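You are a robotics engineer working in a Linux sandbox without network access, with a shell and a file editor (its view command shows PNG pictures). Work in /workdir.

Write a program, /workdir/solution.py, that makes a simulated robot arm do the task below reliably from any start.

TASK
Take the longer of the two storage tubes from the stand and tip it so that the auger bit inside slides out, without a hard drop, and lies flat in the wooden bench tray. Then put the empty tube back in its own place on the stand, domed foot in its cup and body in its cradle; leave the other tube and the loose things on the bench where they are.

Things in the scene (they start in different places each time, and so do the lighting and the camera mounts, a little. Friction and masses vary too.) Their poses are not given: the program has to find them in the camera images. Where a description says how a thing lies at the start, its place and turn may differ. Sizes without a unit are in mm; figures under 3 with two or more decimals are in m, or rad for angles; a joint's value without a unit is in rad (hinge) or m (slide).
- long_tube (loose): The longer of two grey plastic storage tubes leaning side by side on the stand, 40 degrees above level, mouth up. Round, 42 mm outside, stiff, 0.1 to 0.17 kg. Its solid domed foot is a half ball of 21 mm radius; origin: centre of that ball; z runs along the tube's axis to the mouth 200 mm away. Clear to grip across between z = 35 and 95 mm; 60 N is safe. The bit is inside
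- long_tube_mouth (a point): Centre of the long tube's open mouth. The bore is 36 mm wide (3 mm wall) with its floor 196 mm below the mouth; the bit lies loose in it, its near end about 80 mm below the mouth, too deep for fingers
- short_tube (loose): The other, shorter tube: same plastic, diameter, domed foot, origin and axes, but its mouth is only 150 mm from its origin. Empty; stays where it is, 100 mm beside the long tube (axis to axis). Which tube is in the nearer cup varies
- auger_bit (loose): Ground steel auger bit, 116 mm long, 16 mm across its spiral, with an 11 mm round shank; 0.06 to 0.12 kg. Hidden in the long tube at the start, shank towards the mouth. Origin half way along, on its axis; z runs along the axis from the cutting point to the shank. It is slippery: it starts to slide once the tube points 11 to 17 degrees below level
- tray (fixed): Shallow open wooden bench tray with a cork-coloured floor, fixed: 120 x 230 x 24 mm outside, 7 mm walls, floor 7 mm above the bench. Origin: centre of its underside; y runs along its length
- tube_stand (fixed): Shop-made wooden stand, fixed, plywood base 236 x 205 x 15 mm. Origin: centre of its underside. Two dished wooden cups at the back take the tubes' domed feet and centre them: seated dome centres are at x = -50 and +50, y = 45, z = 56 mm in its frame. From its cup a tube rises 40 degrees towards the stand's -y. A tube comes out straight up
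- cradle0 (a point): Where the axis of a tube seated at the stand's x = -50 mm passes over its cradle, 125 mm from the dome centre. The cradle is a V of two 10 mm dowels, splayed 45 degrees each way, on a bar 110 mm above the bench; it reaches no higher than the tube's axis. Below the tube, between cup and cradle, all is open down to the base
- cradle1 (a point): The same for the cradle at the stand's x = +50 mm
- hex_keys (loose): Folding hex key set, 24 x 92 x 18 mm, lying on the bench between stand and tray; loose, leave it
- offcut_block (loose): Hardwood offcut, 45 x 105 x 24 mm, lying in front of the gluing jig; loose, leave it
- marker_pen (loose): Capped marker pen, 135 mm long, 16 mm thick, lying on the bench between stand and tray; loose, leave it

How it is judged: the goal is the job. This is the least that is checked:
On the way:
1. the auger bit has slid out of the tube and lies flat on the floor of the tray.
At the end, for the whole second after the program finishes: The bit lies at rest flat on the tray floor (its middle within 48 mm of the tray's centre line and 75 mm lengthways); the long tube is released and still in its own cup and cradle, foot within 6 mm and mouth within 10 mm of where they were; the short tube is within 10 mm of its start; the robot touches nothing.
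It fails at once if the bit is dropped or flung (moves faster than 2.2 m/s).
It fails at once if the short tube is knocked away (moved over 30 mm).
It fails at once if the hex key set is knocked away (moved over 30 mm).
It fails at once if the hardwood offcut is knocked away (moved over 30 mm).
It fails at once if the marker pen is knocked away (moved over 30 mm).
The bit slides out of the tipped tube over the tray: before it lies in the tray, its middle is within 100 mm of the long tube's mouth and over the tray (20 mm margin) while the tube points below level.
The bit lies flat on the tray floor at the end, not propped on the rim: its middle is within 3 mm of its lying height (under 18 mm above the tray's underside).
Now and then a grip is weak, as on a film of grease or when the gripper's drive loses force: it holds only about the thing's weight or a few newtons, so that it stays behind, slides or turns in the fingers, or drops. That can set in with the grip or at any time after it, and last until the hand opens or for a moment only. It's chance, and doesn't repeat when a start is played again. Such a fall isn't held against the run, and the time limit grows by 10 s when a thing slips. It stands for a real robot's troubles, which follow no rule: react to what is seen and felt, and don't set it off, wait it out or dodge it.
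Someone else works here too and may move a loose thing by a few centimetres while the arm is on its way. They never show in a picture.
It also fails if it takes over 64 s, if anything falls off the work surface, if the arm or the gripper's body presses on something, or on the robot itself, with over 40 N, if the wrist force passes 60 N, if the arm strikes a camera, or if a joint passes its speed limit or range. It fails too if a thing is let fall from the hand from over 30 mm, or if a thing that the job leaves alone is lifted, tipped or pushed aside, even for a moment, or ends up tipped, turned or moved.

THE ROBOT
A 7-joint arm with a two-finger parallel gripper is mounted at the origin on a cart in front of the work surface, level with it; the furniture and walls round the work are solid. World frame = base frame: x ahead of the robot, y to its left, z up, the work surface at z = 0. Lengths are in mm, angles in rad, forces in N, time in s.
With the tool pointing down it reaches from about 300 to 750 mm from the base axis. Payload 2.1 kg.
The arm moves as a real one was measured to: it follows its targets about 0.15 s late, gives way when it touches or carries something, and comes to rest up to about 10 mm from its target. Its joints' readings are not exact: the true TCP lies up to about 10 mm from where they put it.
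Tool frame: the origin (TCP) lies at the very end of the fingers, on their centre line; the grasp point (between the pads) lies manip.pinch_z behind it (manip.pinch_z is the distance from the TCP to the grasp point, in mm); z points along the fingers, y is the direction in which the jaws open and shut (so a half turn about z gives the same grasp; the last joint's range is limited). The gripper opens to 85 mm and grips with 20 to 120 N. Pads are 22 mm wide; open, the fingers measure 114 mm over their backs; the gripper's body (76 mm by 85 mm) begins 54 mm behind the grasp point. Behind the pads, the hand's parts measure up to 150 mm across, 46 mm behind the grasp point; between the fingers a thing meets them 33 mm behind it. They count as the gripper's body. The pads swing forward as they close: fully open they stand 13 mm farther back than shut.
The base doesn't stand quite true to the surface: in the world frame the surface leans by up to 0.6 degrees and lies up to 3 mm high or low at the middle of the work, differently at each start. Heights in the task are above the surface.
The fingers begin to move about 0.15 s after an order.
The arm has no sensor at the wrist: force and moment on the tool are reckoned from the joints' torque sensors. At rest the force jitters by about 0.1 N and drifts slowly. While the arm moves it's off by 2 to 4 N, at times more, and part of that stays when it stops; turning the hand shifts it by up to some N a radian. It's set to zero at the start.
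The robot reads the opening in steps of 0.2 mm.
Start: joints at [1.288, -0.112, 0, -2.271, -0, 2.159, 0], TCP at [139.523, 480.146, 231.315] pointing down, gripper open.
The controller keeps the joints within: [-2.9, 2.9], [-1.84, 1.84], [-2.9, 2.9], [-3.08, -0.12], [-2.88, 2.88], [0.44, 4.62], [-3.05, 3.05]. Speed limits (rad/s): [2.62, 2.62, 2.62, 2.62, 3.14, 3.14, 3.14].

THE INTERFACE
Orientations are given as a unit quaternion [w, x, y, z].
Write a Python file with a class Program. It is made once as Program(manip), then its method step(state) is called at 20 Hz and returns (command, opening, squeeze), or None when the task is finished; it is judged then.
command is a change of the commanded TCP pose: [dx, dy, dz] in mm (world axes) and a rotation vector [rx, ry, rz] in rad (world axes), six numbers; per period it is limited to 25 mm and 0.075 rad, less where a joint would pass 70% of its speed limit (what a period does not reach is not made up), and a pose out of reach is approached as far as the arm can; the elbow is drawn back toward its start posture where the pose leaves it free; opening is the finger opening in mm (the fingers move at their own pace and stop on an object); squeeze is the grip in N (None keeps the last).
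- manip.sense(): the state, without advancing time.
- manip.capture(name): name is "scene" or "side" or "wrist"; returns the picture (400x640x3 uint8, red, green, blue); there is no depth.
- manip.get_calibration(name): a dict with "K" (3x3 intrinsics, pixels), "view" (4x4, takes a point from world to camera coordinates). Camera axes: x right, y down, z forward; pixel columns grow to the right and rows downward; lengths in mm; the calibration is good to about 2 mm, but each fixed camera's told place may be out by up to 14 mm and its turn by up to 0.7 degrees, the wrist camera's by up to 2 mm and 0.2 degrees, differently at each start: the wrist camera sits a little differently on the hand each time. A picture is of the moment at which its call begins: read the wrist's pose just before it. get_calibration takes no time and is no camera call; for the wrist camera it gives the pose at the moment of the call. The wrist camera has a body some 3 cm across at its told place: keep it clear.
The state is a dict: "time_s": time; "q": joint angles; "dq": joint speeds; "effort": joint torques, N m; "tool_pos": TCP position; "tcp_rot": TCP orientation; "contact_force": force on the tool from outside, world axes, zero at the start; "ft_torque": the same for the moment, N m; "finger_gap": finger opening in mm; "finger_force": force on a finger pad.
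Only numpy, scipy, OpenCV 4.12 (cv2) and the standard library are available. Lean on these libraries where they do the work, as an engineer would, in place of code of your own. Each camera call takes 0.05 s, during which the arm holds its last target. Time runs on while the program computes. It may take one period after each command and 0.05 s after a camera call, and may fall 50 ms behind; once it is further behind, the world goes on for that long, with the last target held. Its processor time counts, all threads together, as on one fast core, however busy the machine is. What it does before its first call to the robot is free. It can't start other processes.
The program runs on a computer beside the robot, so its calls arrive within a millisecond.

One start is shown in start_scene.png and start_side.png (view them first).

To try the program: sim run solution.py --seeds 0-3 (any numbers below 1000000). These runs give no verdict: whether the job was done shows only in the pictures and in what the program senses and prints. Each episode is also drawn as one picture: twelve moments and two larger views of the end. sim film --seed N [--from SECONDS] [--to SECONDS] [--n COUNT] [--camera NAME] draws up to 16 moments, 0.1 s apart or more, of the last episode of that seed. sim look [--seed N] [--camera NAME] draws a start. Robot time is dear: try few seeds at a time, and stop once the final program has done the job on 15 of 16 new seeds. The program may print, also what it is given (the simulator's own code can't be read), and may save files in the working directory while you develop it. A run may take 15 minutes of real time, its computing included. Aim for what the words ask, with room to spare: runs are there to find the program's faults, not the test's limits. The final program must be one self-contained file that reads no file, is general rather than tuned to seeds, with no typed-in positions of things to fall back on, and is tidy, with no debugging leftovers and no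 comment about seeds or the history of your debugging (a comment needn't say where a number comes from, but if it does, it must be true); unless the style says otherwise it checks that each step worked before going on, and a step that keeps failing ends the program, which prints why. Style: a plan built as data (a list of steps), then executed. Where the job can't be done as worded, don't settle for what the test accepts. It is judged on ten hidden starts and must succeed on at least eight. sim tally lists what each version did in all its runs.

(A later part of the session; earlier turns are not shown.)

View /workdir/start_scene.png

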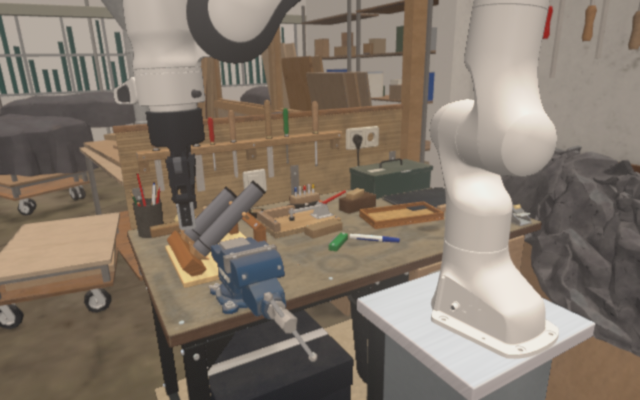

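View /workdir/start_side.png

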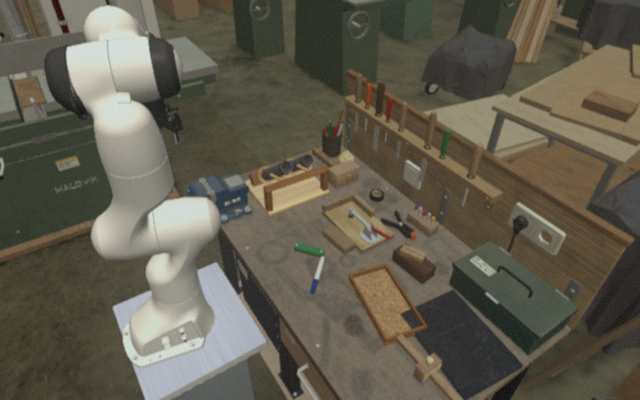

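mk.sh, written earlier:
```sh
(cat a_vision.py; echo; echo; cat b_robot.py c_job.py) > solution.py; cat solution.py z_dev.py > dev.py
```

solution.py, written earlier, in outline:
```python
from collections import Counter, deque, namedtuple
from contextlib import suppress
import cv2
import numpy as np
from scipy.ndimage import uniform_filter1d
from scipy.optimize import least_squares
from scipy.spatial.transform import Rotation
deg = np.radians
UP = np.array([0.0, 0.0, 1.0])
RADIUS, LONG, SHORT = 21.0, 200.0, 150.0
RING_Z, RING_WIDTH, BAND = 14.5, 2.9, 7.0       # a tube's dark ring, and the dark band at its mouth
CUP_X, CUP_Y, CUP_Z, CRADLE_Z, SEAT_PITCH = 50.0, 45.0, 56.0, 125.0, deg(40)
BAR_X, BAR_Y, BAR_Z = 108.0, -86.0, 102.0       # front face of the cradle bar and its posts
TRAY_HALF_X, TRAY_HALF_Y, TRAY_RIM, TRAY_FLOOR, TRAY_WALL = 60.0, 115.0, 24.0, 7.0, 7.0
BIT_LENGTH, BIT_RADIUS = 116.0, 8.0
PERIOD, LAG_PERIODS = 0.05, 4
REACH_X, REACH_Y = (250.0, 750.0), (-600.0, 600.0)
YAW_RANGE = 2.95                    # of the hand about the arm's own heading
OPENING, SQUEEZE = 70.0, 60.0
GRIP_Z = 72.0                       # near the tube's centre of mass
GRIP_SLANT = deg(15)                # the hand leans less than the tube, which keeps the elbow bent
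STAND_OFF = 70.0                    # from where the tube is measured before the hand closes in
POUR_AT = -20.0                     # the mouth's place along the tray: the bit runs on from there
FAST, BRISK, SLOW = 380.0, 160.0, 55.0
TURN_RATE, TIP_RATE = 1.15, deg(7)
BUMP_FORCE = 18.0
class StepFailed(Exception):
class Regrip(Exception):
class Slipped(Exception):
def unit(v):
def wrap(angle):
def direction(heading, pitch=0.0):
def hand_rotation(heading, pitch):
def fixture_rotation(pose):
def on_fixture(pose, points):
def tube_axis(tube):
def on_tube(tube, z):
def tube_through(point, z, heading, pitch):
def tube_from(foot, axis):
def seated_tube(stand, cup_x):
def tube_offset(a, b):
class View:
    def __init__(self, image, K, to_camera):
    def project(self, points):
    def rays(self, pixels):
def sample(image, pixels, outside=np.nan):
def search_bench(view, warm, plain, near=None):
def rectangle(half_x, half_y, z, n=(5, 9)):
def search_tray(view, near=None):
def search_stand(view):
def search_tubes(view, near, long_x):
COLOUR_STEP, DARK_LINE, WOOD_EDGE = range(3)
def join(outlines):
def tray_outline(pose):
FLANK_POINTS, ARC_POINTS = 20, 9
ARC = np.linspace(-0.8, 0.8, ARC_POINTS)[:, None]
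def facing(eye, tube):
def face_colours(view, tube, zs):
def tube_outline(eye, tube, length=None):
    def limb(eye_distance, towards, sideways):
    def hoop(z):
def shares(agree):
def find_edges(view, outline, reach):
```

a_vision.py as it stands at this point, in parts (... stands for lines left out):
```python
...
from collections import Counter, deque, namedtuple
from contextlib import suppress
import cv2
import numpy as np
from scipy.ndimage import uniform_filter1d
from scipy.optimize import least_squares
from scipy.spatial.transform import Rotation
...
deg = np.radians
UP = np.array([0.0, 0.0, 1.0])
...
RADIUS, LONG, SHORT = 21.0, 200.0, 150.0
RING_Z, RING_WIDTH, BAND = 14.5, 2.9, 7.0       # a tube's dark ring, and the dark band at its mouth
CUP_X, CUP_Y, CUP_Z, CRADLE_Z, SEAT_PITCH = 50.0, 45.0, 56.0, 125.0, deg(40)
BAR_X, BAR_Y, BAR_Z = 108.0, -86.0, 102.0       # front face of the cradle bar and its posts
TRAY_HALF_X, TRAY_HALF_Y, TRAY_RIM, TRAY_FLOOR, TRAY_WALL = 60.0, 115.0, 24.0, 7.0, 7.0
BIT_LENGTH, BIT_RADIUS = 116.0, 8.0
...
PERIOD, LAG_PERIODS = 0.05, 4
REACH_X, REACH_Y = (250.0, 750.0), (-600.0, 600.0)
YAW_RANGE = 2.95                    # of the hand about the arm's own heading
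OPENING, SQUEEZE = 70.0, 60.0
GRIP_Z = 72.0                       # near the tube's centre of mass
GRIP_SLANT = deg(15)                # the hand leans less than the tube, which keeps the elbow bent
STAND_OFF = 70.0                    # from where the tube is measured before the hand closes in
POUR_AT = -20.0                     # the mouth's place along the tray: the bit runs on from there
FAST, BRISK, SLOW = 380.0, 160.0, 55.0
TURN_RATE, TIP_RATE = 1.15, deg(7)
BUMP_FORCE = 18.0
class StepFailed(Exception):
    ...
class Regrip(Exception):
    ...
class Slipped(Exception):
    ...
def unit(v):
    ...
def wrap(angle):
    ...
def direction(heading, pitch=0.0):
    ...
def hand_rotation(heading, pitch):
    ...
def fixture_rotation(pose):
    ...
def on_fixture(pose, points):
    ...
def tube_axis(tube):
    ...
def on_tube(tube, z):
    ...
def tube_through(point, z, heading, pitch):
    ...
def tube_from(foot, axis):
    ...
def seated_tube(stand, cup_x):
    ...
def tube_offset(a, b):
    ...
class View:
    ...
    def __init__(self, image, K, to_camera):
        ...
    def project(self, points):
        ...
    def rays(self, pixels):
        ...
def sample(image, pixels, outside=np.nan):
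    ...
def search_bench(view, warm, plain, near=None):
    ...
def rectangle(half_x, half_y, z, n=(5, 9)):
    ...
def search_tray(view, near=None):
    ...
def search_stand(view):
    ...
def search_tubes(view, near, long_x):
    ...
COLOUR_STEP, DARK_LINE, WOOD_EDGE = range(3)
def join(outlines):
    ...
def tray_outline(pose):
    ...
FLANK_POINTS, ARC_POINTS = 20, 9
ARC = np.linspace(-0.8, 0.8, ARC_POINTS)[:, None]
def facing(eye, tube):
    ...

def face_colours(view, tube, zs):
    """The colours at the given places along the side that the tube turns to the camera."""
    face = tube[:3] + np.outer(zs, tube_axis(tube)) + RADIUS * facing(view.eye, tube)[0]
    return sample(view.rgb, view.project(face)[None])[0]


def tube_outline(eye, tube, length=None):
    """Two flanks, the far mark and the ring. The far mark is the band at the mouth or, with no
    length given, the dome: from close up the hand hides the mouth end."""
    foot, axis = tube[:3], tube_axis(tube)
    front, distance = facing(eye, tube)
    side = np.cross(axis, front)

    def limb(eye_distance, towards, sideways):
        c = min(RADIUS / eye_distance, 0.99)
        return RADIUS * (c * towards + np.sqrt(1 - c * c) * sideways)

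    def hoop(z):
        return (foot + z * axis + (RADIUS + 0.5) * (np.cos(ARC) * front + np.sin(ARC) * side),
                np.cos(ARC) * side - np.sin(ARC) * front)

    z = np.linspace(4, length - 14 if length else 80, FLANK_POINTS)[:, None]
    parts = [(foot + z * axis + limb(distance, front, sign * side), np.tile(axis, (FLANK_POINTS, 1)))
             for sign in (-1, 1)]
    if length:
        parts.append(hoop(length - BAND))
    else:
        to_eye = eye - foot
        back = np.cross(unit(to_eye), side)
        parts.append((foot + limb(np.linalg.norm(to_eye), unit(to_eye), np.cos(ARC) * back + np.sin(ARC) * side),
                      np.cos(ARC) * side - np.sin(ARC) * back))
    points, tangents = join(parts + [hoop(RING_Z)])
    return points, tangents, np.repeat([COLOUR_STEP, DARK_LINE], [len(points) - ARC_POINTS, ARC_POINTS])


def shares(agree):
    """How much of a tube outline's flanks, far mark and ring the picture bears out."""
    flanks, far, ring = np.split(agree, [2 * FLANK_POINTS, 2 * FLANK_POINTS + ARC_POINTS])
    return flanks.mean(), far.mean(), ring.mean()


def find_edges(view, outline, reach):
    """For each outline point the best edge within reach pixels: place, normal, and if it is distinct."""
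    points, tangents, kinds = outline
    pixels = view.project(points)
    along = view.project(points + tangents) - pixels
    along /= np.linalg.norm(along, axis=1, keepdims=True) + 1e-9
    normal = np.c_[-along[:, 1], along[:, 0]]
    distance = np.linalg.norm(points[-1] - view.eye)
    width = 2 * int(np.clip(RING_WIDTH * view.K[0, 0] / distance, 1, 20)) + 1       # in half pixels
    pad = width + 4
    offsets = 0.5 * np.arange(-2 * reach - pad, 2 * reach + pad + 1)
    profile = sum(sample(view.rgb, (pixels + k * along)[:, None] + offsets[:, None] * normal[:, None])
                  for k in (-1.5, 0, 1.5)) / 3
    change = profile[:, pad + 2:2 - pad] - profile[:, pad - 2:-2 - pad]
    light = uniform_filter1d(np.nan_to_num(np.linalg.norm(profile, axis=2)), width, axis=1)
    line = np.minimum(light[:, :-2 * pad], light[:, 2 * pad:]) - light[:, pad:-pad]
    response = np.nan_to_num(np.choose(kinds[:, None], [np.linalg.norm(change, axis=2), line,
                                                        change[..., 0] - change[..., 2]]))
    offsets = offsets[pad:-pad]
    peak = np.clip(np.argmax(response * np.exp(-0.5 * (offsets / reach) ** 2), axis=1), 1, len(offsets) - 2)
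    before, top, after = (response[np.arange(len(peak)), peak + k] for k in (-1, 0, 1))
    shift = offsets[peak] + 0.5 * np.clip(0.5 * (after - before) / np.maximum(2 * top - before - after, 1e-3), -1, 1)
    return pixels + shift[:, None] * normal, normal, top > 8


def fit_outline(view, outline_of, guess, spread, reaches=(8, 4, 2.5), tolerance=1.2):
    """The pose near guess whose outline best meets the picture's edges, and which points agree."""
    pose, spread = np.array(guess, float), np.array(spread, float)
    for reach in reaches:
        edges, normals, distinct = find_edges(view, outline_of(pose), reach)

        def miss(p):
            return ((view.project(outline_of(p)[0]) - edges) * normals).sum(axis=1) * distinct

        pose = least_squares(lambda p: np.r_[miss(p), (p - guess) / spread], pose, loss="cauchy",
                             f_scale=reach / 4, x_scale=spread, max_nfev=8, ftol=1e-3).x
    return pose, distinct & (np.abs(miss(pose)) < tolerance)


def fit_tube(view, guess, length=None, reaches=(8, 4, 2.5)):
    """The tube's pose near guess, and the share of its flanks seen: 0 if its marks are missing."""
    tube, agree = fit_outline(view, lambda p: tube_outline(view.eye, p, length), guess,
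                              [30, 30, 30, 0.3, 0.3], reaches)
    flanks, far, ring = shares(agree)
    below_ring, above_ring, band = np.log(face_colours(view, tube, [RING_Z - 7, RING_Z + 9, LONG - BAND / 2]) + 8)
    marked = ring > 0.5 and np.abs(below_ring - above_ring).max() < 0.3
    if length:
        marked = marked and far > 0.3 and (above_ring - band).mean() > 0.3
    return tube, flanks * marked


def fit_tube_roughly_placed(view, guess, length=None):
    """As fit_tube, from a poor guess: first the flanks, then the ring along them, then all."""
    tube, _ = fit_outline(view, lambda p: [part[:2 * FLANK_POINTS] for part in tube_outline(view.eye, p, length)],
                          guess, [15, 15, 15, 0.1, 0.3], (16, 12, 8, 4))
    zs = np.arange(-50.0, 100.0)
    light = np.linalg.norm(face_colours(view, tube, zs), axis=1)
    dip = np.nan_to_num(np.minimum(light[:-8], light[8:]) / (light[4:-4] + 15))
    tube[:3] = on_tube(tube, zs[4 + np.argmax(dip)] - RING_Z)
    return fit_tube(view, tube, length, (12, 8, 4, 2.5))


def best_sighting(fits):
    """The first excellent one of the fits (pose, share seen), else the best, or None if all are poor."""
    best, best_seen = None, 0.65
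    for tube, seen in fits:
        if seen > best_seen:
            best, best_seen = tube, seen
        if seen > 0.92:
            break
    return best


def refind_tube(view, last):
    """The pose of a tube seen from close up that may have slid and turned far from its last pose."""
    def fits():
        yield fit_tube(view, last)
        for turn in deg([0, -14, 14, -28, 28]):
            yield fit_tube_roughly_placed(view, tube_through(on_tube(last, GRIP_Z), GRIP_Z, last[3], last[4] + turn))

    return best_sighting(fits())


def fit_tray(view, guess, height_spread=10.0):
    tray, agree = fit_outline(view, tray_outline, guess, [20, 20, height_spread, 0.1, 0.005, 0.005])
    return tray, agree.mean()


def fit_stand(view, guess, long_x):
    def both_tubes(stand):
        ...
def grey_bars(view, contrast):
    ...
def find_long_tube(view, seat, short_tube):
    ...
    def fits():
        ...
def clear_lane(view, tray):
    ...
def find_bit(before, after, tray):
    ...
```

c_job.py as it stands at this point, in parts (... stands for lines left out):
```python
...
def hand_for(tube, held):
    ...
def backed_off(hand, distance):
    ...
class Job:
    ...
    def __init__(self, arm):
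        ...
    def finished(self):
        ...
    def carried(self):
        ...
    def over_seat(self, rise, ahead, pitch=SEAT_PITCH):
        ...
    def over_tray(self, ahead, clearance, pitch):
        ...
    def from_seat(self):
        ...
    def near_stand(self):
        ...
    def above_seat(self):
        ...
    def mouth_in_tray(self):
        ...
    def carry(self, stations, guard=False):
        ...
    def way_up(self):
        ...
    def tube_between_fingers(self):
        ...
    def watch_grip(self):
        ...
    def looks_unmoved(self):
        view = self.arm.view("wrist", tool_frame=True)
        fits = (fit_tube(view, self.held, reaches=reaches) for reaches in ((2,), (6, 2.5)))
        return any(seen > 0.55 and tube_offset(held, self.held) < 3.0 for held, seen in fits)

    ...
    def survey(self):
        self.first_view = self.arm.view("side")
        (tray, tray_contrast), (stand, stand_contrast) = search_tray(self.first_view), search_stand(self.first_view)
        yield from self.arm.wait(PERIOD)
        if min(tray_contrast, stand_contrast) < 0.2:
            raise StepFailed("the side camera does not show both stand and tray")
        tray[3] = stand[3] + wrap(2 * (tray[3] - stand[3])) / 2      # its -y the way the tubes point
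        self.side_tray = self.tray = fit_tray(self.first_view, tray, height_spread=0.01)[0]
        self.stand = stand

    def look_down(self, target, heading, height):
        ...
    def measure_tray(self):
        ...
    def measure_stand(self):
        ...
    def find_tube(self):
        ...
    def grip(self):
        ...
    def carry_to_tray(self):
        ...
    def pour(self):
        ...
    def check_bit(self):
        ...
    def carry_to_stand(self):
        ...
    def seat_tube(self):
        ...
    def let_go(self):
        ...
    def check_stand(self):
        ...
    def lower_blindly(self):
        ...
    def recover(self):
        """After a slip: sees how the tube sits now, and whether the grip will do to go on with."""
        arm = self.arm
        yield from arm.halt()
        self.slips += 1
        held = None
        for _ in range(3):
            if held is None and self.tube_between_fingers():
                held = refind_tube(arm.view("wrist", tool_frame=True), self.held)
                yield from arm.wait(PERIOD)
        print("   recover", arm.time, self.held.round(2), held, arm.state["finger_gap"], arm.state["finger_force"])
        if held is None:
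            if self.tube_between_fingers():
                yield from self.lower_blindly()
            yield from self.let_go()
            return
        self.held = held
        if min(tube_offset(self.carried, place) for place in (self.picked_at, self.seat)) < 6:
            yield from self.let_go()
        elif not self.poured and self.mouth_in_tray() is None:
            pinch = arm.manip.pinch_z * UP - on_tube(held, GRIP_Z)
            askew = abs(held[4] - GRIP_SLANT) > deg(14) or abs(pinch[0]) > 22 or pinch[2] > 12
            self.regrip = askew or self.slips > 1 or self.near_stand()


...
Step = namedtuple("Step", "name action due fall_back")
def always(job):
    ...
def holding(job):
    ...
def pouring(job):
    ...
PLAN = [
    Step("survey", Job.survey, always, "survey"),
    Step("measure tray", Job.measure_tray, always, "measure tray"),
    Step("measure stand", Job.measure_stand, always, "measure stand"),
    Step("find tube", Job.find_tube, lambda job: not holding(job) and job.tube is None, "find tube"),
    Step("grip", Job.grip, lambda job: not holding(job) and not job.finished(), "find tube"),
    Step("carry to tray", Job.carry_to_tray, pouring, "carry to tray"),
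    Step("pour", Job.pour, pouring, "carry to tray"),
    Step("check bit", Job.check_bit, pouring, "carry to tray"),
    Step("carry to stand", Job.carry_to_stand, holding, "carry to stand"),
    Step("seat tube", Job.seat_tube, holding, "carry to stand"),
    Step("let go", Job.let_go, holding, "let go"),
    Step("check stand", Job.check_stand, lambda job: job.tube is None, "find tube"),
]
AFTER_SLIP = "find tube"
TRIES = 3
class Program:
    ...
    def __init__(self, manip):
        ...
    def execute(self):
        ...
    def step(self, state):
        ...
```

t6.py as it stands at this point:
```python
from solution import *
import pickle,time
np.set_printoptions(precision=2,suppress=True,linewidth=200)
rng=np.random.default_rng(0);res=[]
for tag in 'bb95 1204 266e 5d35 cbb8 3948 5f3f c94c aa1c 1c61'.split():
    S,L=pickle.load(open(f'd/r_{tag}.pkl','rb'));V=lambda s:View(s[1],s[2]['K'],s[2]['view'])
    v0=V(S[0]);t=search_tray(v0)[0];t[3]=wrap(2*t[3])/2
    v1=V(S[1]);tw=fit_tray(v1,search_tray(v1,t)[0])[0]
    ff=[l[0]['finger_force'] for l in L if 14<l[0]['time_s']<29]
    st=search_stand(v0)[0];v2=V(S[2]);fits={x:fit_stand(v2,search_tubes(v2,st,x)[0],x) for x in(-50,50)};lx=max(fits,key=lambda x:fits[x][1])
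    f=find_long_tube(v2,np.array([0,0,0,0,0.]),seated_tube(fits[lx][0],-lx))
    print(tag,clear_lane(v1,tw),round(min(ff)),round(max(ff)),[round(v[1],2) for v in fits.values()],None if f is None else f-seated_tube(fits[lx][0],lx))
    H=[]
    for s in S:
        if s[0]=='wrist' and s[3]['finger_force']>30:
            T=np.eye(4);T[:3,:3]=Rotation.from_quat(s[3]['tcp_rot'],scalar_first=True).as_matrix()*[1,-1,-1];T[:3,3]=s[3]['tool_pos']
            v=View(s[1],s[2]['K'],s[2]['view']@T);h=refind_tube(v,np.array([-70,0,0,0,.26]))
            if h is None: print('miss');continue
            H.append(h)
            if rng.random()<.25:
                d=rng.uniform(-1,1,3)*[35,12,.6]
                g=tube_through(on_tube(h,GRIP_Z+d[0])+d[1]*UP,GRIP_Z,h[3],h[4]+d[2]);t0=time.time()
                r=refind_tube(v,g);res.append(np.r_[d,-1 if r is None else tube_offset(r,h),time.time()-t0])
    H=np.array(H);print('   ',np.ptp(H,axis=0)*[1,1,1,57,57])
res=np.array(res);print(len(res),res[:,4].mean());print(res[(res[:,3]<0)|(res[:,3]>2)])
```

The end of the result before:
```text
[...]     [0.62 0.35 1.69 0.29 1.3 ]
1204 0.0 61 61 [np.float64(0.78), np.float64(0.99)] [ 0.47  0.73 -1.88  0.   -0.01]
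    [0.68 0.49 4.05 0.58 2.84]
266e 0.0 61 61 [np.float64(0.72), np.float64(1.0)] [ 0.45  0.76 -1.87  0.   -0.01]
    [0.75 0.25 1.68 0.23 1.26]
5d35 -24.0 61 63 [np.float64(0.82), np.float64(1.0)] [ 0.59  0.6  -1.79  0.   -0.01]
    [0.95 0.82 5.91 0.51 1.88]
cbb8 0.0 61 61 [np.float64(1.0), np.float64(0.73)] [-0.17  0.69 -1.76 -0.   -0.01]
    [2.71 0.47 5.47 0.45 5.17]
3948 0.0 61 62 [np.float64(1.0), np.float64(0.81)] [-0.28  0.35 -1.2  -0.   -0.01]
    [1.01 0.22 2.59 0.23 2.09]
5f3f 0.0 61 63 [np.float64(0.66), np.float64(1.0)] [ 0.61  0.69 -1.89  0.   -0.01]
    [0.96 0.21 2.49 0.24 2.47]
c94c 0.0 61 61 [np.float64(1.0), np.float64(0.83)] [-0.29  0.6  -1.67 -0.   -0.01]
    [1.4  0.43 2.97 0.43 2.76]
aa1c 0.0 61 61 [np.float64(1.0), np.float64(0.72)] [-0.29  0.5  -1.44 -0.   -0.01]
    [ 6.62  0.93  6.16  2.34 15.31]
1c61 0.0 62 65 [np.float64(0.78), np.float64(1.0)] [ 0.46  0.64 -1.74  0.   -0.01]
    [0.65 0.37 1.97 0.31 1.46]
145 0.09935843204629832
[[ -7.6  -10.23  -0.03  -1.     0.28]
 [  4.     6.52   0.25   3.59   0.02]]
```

```bash
cd /workdir; cat > t8.py <<'E'
from solution import *
import pickle,time
np.set_printoptions(precision=2,suppress=True,linewidth=200)
W=[]
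for tag in 'bb95 1204 266e 5d35 cbb8 3948 5f3f c94c aa1c 1c61'.split():
    S,L=pickle.load(open(f'd/r_{tag}.pkl','rb'));vs=[]
    for s in S:
        if s[0]=='wrist' and s[3]['finger_force']>30:
            T=np.eye(4);T[:3,:3]=Rotation.from_quat(s[3]['tcp_rot'],scalar_first=True).as_matrix()*[1,-1,-1];T[:3,3]=s[3]['tool_pos']
            vs.append(View(s[1],s[2]['K'],s[2]['view']@T))
    H=[refind_tube(v,np.array([-70,0,0,0,.26])) for v in vs];m=np.median(H,axis=0)
    W+=[(tube_offset(h,m),v,h,m) for v,h in zip(vs,H)]
W.sort(key=lambda w:-w[0]);print(len(W),np.percentile([w[0] for w in W],[50,90,99]));o=[]
for e,v,h,m in W[:8]:
    print(round(e,1),h-m,fit_tube(v,h,None,(2,))[1],fit_tube(v,m,None,(2,))[1],tube_offset(fit_tube(v,m,None,(2,))[0],m))
    im=cv2.resize(v.rgb[:,:,::-1],None,fx=2,fy=2).astype(np.uint8)
    for u in v.project(tube_outline(v.eye,h)[0]): cv2.circle(im,tuple((u*2+.5).round().astype(int)),2,(0,0,255),-1)
    o.append(im[50:750,420:860])
cv2.imwrite('d/o.png',np.vstack([np.hstack(o[:4]),np.hstack(o[4:])]))
E
python3 t8.py
```

View /workdir/d/o.png

```text
633 [0.7  1.35 3.17]
20.9 [ 3.5  -0.2   0.74  0.03  0.17] 0.825 0.825 2.075757607142914
7.5 [0.02 0.34 3.39 0.01 0.03] 0.75 0.825 1.3264592612982617
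7.4 [-3.13  0.73  5.22 -0.01 -0.1 ] 0.925 0.8 1.339613811472416
6.2 [-0.28  0.55  3.8   0.    0.02] 0.825 0.85 1.393766144187331
5.5 [-0.52  0.63  4.2   0.    0.01] 0.85 0.875 1.7111333488652711
4.9 [-2.14  0.39  3.77 -0.01 -0.07] 0.875 0.875 1.385351848534591
3.2 [-1.18  0.18  1.76 -0.   -0.04] 0.9 0.925 2.097735975629633
3.0 [-1.16  0.21  1.78 -0.   -0.04] 0.9 0.925 2.1816547128257904
```

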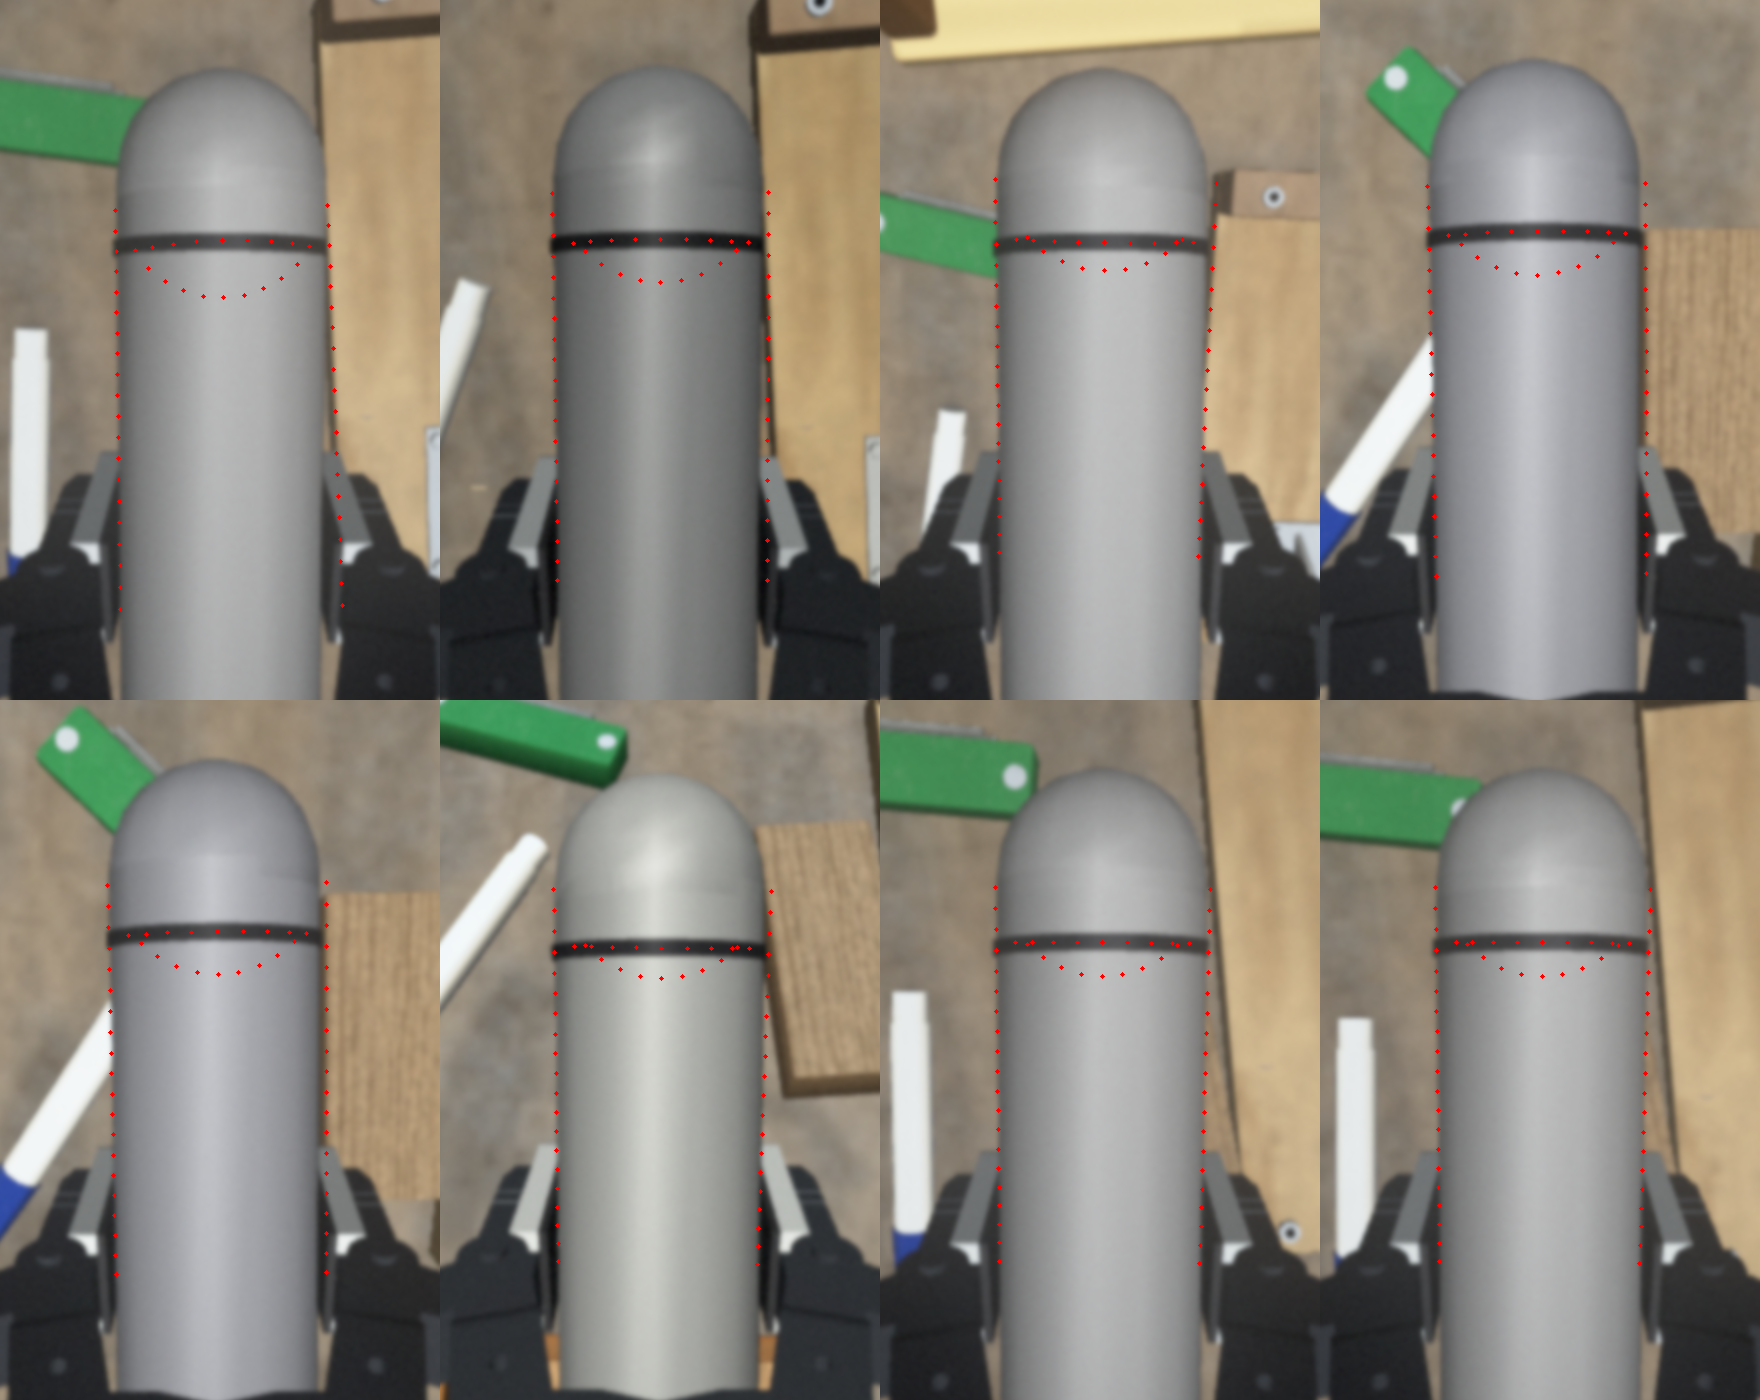

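```bash
cd /workdir; python3 - <<'E'
s=open('a_vision.py').read()
a=s.index("def tube_outline");b=s.index("def find_edges")
s=s[:a]+'''def tube_outline(eye, tube, length=None):
    """Two flanks, the band at the mouth, and the ring. With no length given, only the foot end:
    from close up the hand hides the rest."""
    foot, axis = tube[:3], tube_axis(tube)
    front, distance = facing(eye, tube)
    side = np.cross(axis, front)
    c = min(RADIUS / distance, 0.99)
    along = foot + np.linspace(4, length - 14 if length else 80, FLANK_POINTS)[:, None] * axis
    parts = [(along + RADIUS * (c * front + sign * np.sqrt(1 - c * c) * side), np.tile(axis, (FLANK_POINTS, 1)))
             for sign in (-1, 1)]
    for z in [length - BAND, RING_Z] if length else [RING_Z]:
        parts.append((foot + z * axis + (RADIUS + 0.5) * (np.cos(ARC) * front + np.sin(ARC) * side),
                      np.cos(ARC) * side - np.sin(ARC) * front))
    points, tangents = join(parts)
    return points, tangents, np.repeat([COLOUR_STEP, DARK_LINE], [len(points) - ARC_POINTS, ARC_POINTS])


'''+s[b:]
a=s.index("def fit_outline");b=s.index("def best_sighting")
s=s[:a]+'''def fit_outline(view, outline_of, guess, spread, reaches=(8, 4, 2.5), tolerance=1.2):
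    """The pose near guess whose outline best meets the picture's edges, and which points agree.
    spread says how far each coordinate may be from the guess; 0 keeps it fixed."""
    moves = np.diag(spread)[np.flatnonzero(spread)]
    change = np.zeros(len(moves))
    for reach in reaches:
        edges, normals, distinct = find_edges(view, outline_of(guess + change @ moves), reach)

        def miss(c):
            return ((view.project(outline_of(guess + c @ moves)[0]) - edges) * normals).sum(axis=1) * distinct

        start = change
        change = start + least_squares(lambda c: np.r_[miss(start + c), start + c], 0 * start, loss="cauchy",
                                       f_scale=reach / 4, max_nfev=8, ftol=1e-3).x
    return guess + change @ moves, distinct & (np.abs(miss(change)) < tolerance)


# How a tube may move: freely, or between the pads, which fix its sideways place and its heading.
FREE, PINCHED = (30, 30, 30, 0.3, 0.3), (30, 0, 30, 0, 0.3)


def fit_tube(view, guess, length=None, spread=FREE, reaches=(8, 4, 2.5)):
    """The tube's pose near guess, and the share of its flanks seen: 0 if its marks are missing."""
    tube, agree = fit_outline(view, lambda p: tube_outline(view.eye, p, length), guess, spread, reaches)
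    flanks, band, ring = np.split(agree, [2 * FLANK_POINTS, -ARC_POINTS])
    below_ring, above_ring, mouth = np.log(face_colours(view, tube, [RING_Z - 7, RING_Z + 9, LONG - BAND / 2]) + 8)
    marked = ring.mean() > 0.5 and np.abs(below_ring - above_ring).max() < 0.3
    if length:
        marked = marked and band.mean() > 0.3 and (above_ring - mouth).mean() > 0.3
    return tube, flanks.mean() * marked


def fit_tube_roughly_placed(view, guess, length=None, spread=FREE):
    """As fit_tube, from a poor guess: first the flanks, then the ring along them, then all."""
    tube, _ = fit_outline(view, lambda p: [part[:2 * FLANK_POINTS] for part in tube_outline(view.eye, p, length)],
                          guess, np.minimum(spread, 15), (16, 12, 8, 4))
    zs = np.arange(-50.0, 100.0)
    light = np.linalg.norm(face_colours(view, tube, zs), axis=1)
    dip = np.nan_to_num(np.minimum(light[:-8], light[8:]) / (light[4:-4] + 15))
    tube[:3] = on_tube(tube, zs[4 + np.argmax(dip)] - RING_Z)
    return fit_tube(view, tube, length, spread, (12, 8, 4, 2.5))


'''+s[b:]
a=s.index("def refind_tube");b=s.index("def fit_tray")
s=s[:a]+'''def refind_tube(view, last, spread=FREE):
    """The pose of a tube seen from close up that may have slid and turned far from its last pose."""
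    def fits():
        yield fit_tube(view, last, spread=spread)
        yield fit_tube(view, last, spread=spread, reaches=(2.5, 2))
        for turn in deg([0, -14, 14, -28, 28]):
            guess = tube_through(on_tube(last, GRIP_Z), GRIP_Z, last[3], last[4] + turn)
            yield fit_tube_roughly_placed(view, guess, spread=spread)

    return best_sighting(fits())


'''+s[b:]
s=s.replace("height_spread=10.0","height_spread=10.0")
open('a_vision.py','w').write(s)
s=open('c_job.py').read()
s=s.replace("fit_tube(view, self.held, reaches=reaches)","fit_tube(view, self.held, spread=PINCHED, reaches=reaches)").replace('tool_frame=True), self.held)','tool_frame=True), self.held, PINCHED)').replace("height_spread=0.01","height_spread=0.0")
open('c_job.py','w').write(s)
E
sh mk.sh; sed -i 's/m=np.median(H,axis=0)$/m=np.median(H,axis=0);H=[refind_tube(v,m+[3,0,1,0,.03],PINCHED) for v in vs]/; s/None,(2,))/None,PINCHED,(2,))/g' t8.py; python3 t8.py; sed -i 's/r=refind_tube(v,g)/g[[1,3]]=h[[1,3]];r=refind_tube(v,g,PINCHED)/' t6.py; python3 t6.py | grep -v '^    '
```

```text
633 [0.65 1.18 1.81]
3.2 [-1.51  0.05  2.75  0.   -0.05] 0.825 0.85 0.8459007007235744
2.5 [-1.86  0.    0.93  0.   -0.03] 0.875 0.85 1.4600676172430433
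2.5 [-0.53  0.    1.83  0.   -0.04] 0.9 0.925 2.085570309014396
2.0 [-0.46  0.    0.55  0.   -0.02] 0.95 0.975 1.8300170984738071
1.9 [-0.81  0.    1.73  0.   -0.02] 0.975 0.975 1.9412311789414554
1.9 [-0.54  0.    0.67  0.   -0.02] 0.975 0.975 1.5760284254989674
1.8 [-0.64  0.    1.02  0.   -0.02] 0.95 0.95 1.5369711162465833
1.8 [-0.23 -0.01  0.11  0.   -0.02] 0.875 0.925 1.4406948155343189
bb95 0.0 62 63 [np.float64(0.83), np.float64(1.0)] [ 0.56  0.89 -2.27  0.   -0.01]
1204 0.0 61 61 [np.float64(0.7), np.float64(0.99)] [ 0.47  0.73 -1.88  0.   -0.01]
266e 0.0 61 61 [np.float64(0.8), np.float64(1.0)] [ 0.44  0.76 -1.87  0.   -0.01]
5d35 -24.0 61 63 [np.float64(0.83), np.float64(1.0)] [ 0.59  0.59 -1.78  0.   -0.01]
cbb8 0.0 61 61 [np.float64(1.0), np.float64(0.73)] [-0.16  0.69 -1.77 -0.   -0.01]
3948 0.0 61 62 [np.float64(1.0), np.float64(0.81)] [-0.29  0.36 -1.24 -0.   -0.01]
5f3f 0.0 61 63 [np.float64(0.66), np.float64(1.0)] [ 0.61  0.69 -1.88  0.   -0.01]
c94c 0.0 61 61 [np.float64(1.0), np.float64(0.83)] [-0.29  0.61 -1.68 -0.   -0.01]
aa1c 0.0 61 61 [np.float64(1.0), np.float64(0.77)] [-0.29  0.5  -1.44 -0.   -0.01]
1c61 0.0 62 65 [np.float64(0.77), np.float64(1.0)] [ 0.46  0.63 -1.72  0.   -0.01]
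145 0.05338471675741262
[[  0.85 -11.42  -0.4    9.88   0.02]
 [-16.35 -10.41  -0.55   4.72   0.02]]
```

```bash
cd /workdir; cat > y_fault.py <<'E'
_P2 = Program
_starts = {}
def _mark():
    for i, st in enumerate(PLAN):
        def h(j, g=st.action, n=st.name):
            _starts.setdefault(n, j.arm.time); yield from g(j)
        PLAN[i] = st._replace(action=h)
_mark()
class Program(_P2):
    n = 0
    def step(s, st):
        r = _P2.step(s, st)
        f = FAULTS.get(s.tag)
        if r is not None and f and f[0] in _starts and st['time_s'] >= _starts[f[0]] + f[1] and s.n < f[3]:
            if s.n == 0: print('FAULT', st['time_s'], f)
            s.n += 1
            if r[1] > 10: s.n = 999
            else: r = (r[0], f[2], r[2])
        return r
E
cat > faults.py <<'E'
FAULTS={'71c4':('carry to tray',0,43,200),'bb95':('carry to tray',.9,45,6),'1204':('carry to tray',2.6,45,6),'266e':('pour',1.0,45,6),'cbb8':('carry to stand',.7,45,6),'3948':('carry to tray',2.6,42.2,1)}
E
cat dev.py faults.py y_fault.py > devf.py; sim run devf.py --seeds 0-6 > o.txt; grep -vE 's  (survey|measure)' o.txt
```

```text
seed 0: ran (43.82 s, 0.27 s of it while the program computed)
  peaks (forces smoothed over 0.04 s; joint_speed as a share of its limit): {'wrist_N': 4.37, 'joint_speed': 0.59}
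  printed:
    tag 71c4
           (array([ 446.726, -264.903,    1.763,   -0.248,   -0.003,   -0.   ]), np.float64(0.0))
           (array([509.379, 329.933,   8.312,  -0.156,   0.005,  -0.009]), array([565.237, 366.311,  65.035,  -1.734,   0.691]))
      7.5 s  grip
           (array([563.349, 369.105,  64.597,  -1.739,   0.683]), array([-71.032,   1.015,  -0.359,  -0.001,   0.247]), 40.0)
     12.6 s  carry to tray
    FAULT 12.6083 ('carry to tray', 0, 43, 200)
     13.3 s  carry to tray: the tube has moved in the fingers
       recover 13.8667 [-71.03   1.01  -0.36  -0.     0.25] [-73.13186236   1.01483404  -8.10190104  -0.00092518   0.29456679] 43.04 0.05061451607616618
     15.5 s  find tube
           [565.05  365.131  62.425  -1.735   0.692]
     17.2 s  grip
           (array([563.349, 369.105,  64.597,  -1.739,   0.683]), array([-71.761,   0.675,   1.683,   0.003,   0.234]), 40.32)
     22.4 s  carry to tray
     28.8 s  pour
     33.9 s  check bit
           [[-1.0, -91.0], [1.0, 25.0]]
     35.1 s  carry to stand
     38.9 s  seat tube
           (array([ 0.594, -1.272,  2.485, -0.013,  0.003]), array([-2.2, -5.9,  1.1]))
     40.7 s  let go
     42.3 s  check stand
           (array([ 0.129, -1.966, -0.562,  0.003,  0.022]), np.float64(2.0))
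    Done: the bit lies in the tray and the tube is back on the stand.
seed 1: ran (42.91 s, 0.16 s of it while the program computed)
  peaks (forces smoothed over 0.04 s; joint_speed as a share of its limit): {'wrist_N': 5.51, 'joint_speed': 0.54}
  printed:
    tag bb95
           (array([ 435.   , -273.418,    1.113,    0.114,   -0.002,   -0.   ]), np.float64(0.0))
           (array([498.735, 328.297,   2.742,   0.031,  -0.003,  -0.004]), array([547.09 , 375.032,  58.766,  -1.542,   0.702]))
      7.3 s  grip
           (array([544.089, 378.339,  58.782,  -1.545,   0.702]), array([-69.297,  -1.244,   0.235,   0.001,   0.24 ]), 40.0)
     12.4 s  carry to tray
    FAULT 13.3583 ('carry to tray', 0.9, 45, 6)
     13.8 s  carry to tray: the tube has moved in the fingers
       recover 14.0583 [-69.3   -1.24   0.23   0.     0.24] None 16.64 0.0
     15.9 s  find tube
           [546.03  366.751  53.94   -1.538   0.758]
     17.3 s  grip
           (array([544.089, 378.339,  58.782,  -1.545,   0.702]), array([-71.228,  -1.554,  -1.62 ,   0.007,   0.242]), 40.160000000000004)
     21.3 s  carry to tray
     27.4 s  pour
     32.5 s  check bit
           [[2.0, -105.0], [-0.0, 9.0]]
     33.7 s  carry to stand
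     37.8 s  seat tube
           (array([ 0.666, -1.012,  1.852, -0.012,  0.001]), array([-3.9,  6.3, -2. ]))
     39.7 s  let go
     41.3 s  check stand
           (array([ 0.48 , -1.274, -0.474, -0.004,  0.007]), np.float64(1.4))
    Done: the bit lies in the tray and the tube is back on the stand.
seed 2: ran (42.75 s, 0.5 s of it while the program computed)
  peaks (forces smoothed over 0.04 s; joint_speed as a share of its limit): {'wrist_N': 8.52, 'joint_speed': 0.48}
  printed:
    tag 1204
           (array([ 459.302, -256.168,   -2.2  ,   -0.092,   -0.002,   -0.001]), np.float64(0.0))
           (array([491.734, 307.1  ,   3.798,  -0.052,   0.007,  -0.015]), array([543.191, 349.012,  60.864,  -1.635,   0.69 ]))
      7.1 s  grip
           (array([540.182, 351.099,  60.759,  -1.635,   0.697]), array([-69.485,   0.928,  -0.291,  -0.006,   0.241]), 40.160000000000004)
     12.6 s  carry to tray
    FAULT 15.1833 ('carry to tray', 2.6, 45, 6)
     15.6 s  carry to tray: the tube has moved in the fingers
       recover 16.0667 [-69.48   0.93  -0.29  -0.01   0.24] None 4.16 0.0
     17.9 s  find tube
           [423.298  27.856  21.639  -1.654   0.164]
     19.0 s  grip
           (array([540.182, 351.099,  60.759,  -1.635,   0.697]), array([-70.921,   0.372,  -3.892,   0.003,   0.231]), 40.32)
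     23.6 s  carry to tray
     27.1 s  pour
     32.3 s  check bit
           [[4.0, -85.0], [6.0, 31.0]]
     33.5 s  carry to stand
     37.2 s  seat tube
           (array([ 0.726, -0.897,  1.31 , -0.014,  0.   ]), array([-2.2, -0.4, -1.5]))
     39.4 s  let go
     41.0 s  check stand
           (array([ 0.928, -2.661, -0.301, -0.012,  0.013]), np.float64(2.8))
    Done: the bit lies in the tray and the tube is back on the stand.
seed 3: ran (43.35 s, 0.25 s of it while the program computed)
  peaks (forces smoothed over 0.04 s; joint_speed as a share of its limit): {'wrist_N': 6.56, 'joint_speed': 0.55}
  printed:
    tag 266e
           (array([ 455.783, -227.776,   -2.25 ,   -0.262,   -0.002,   -0.001]), np.float64(0.0))
           (array([476.844, 293.239,   2.149,   0.01 ,   0.   ,  -0.021]), array([525.22 , 338.731,  59.169,  -1.578,   0.698]))
      7.2 s  grip
           (array([523.046, 342.715,  58.288,  -1.582,   0.686]), array([-70.544,   0.691,   0.146,  -0.005,   0.233]), 40.0)
     12.8 s  carry to tray
     19.0 s  pour
    FAULT 20.0083 ('pour', 1.0, 45, 6)
     20.5 s  pour: the tube has moved in the fingers
       recover 20.7583 [-70.54   0.69   0.15  -0.     0.23] None 37.44 60.08475990733132
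     22.4 s  find tube
           [518.729 -19.706  48.579  -1.84   -0.024]
     23.6 s  grip
           (array([523.046, 342.715,  58.288,  -1.582,   0.686]), array([-70.301,   0.451,  -5.498,  -0.003,   0.247]), 40.64)
     27.4 s  carry to tray
     27.4 s  pour
     33.0 s  check bit
           [[-2.0, -103.0], [1.0, 9.0]]
     34.2 s  carry to stand
     37.9 s  seat tube
           (array([ 1.167, -0.59 ,  1.63 , -0.012,  0.001]), array([-2.4, -2.9, -0.7]))
     40.0 s  let go
     41.6 s  check stand
           (array([ 0.622, -1.603, -0.826, -0.   ,  0.021]), np.float64(1.9))
    Done: the bit lies in the tray and the tube is back on the stand.
seed 4: ran (33.56 s, 0.16 s of it while the program computed)
  peaks (forces smoothed over 0.04 s; joint_speed as a share of its limit): {'wrist_N': 3.5, 'joint_speed': 0.58}
  printed:
    tag 5d35
           (array([ 478.246, -274.087,    3.94 ,    0.09 ,   -0.021,   -0.   ]), np.float64(-24.0))
           (array([537.185, 307.078,   4.222,  -0.139,  -0.004,  -0.005]), array([592.627, 344.962,  60.365,  -1.714,   0.701]))
      7.2 s  grip
           (array([589.726, 346.834,  59.609,  -1.719,   0.699]), array([-71.757,   0.136,  -0.178,   0.002,   0.241]), 40.160000000000004)
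     12.6 s  carry to tray
     18.3 s  pour
     23.4 s  check bit
           [[-21.0, -97.0], [-22.0, 19.0]]
     24.6 s  carry to stand
     28.5 s  seat tube
           (array([ 0.846, -0.872,  1.945, -0.013,  0.001]), array([ 5.4,  5.2, -4. ]))
     30.5 s  let go
     32.1 s  check stand
           (array([ 0.452, -0.951, -0.126,  0.   ,  0.006]), np.float64(1.1))
    Done: the bit lies in the tray and the tube is back on the stand.
seed 5: ran (50.23 s, 0.72 s of it while the program computed)
  peaks (forces smoothed over 0.04 s; joint_speed as a share of its limit): {'wrist_N': 39.78, 'joint_speed': 0.41}
  printed:
    tag cbb8
           (array([ 444.732, -227.666,   -2.805,    0.014,   -0.001,   -0.001]), np.float64(0.0))
           (array([529.675, 324.243,   4.411,  -0.132,   0.007,  -0.016]), array([485.182, 375.059,  60.08 ,  -1.715,   0.689]))
      7.0 s  grip
           (array([481.925, 375.972,  58.542,  -1.712,   0.696]), array([-68.603,   1.216,  -0.314,  -0.006,   0.245]), 40.160000000000004)
     12.5 s  carry to tray
     19.0 s  pour
     24.2 s  check bit
           [[3.0, -107.0], [2.0, 7.0]]
     25.3 s  carry to stand
    FAULT 26.0083 ('carry to stand', 0.7, 45, 6)
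     26.5 s  carry to stand: the tube has moved in the fingers
       recover 26.7083 [-68.6    1.22  -0.31  -0.01   0.24] None 16.64 0.0
     28.6 s  find tube
           [462.669 147.136  -8.863  -1.771  -0.079]
     32.0 s  grip
           (array([481.925, 375.972,  58.542,  -1.712,   0.696]), array([-69.06 ,   2.305, -13.248,  -0.023,   0.224]), 40.32)
     38.8 s  carry to stand
     44.9 s  seat tube
           (array([ 1.484, -0.268,  1.77 , -0.017,  0.002]), array([ 3.1, -2.8,  0.5]))
     47.1 s  let go
     48.7 s  check stand
           (array([ 1.137, -3.124, -0.44 , -0.015,  0.028]), np.float64(3.4))
    Done: the bit lies in the tray and the tube is back on the stand.
seed 6: ran (43.33 s, 0.73 s of it while the program computed)
  peaks (forces smoothed over 0.04 s; joint_speed as a share of its limit): {'wrist_N': 9.04, 'joint_speed': 0.5}
  printed:
    tag 3948
           (array([ 422.151, -213.509,    5.045,    0.051,   -0.003,   -0.   ]), np.float64(0.0))
           (array([510.101, 305.597,   7.323,   0.037,  -0.   ,  -0.006]), array([458.158, 348.747,  63.01 ,  -1.539,   0.699]))
      6.5 s  grip
           (array([455.774, 352.392,  62.795,  -1.537,   0.698]), array([-69.841,   1.288,  -0.138,  -0.005,   0.239]), 40.0)
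     12.0 s  carry to tray
    FAULT 14.6083 ('carry to tray', 2.6, 42.2, 1)
     14.9 s  carry to tray: the fingers have lost the tube
       recover 15.1083 [-69.84   1.29  -0.14  -0.01   0.24] None 6.4 0.0
     17.0 s  find tube
           [457.422  36.848  66.685  -1.607  -0.152]
     18.0 s  grip
           (array([455.774, 352.392,  62.795,  -1.537,   0.698]), array([-70.682,   0.917,  -6.466,  -0.001,   0.236]), 40.480000000000004)
     23.7 s  carry to tray
     27.2 s  pour
     32.4 s  check bit
           [[-1.0, -105.0], [2.0, 9.0]]
     33.5 s  carry to stand
     37.9 s  seat tube
           (array([ 0.306, -0.878,  1.731, -0.003,  0.   ]), array([-4. , -5.5,  0.5]))
     40.1 s  let go
     41.7 s  check stand
           (array([ 0.634, -1.801, -0.651,  0.003,  0.011]), np.float64(2.0))
    Done: the bit lies in the tray and the tube is back on the stand.
seed 0 drawn, picture: /workdir/pics/film_27_0.png
seed 1 drawn, picture: /workdir/pics/film_27_1.png
seed 2 drawn, picture: /workdir/pics/film_27_2.png
seed 3 drawn, picture: /workdir/pics/film_27_3.png
seed 4 drawn, picture: /workdir/pics/film_27_4.png
seed 5 drawn, picture: /workdir/pics/film_27_5.png
seed 6 drawn, picture: /workdir/pics/film_27_6.png
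7 run
```

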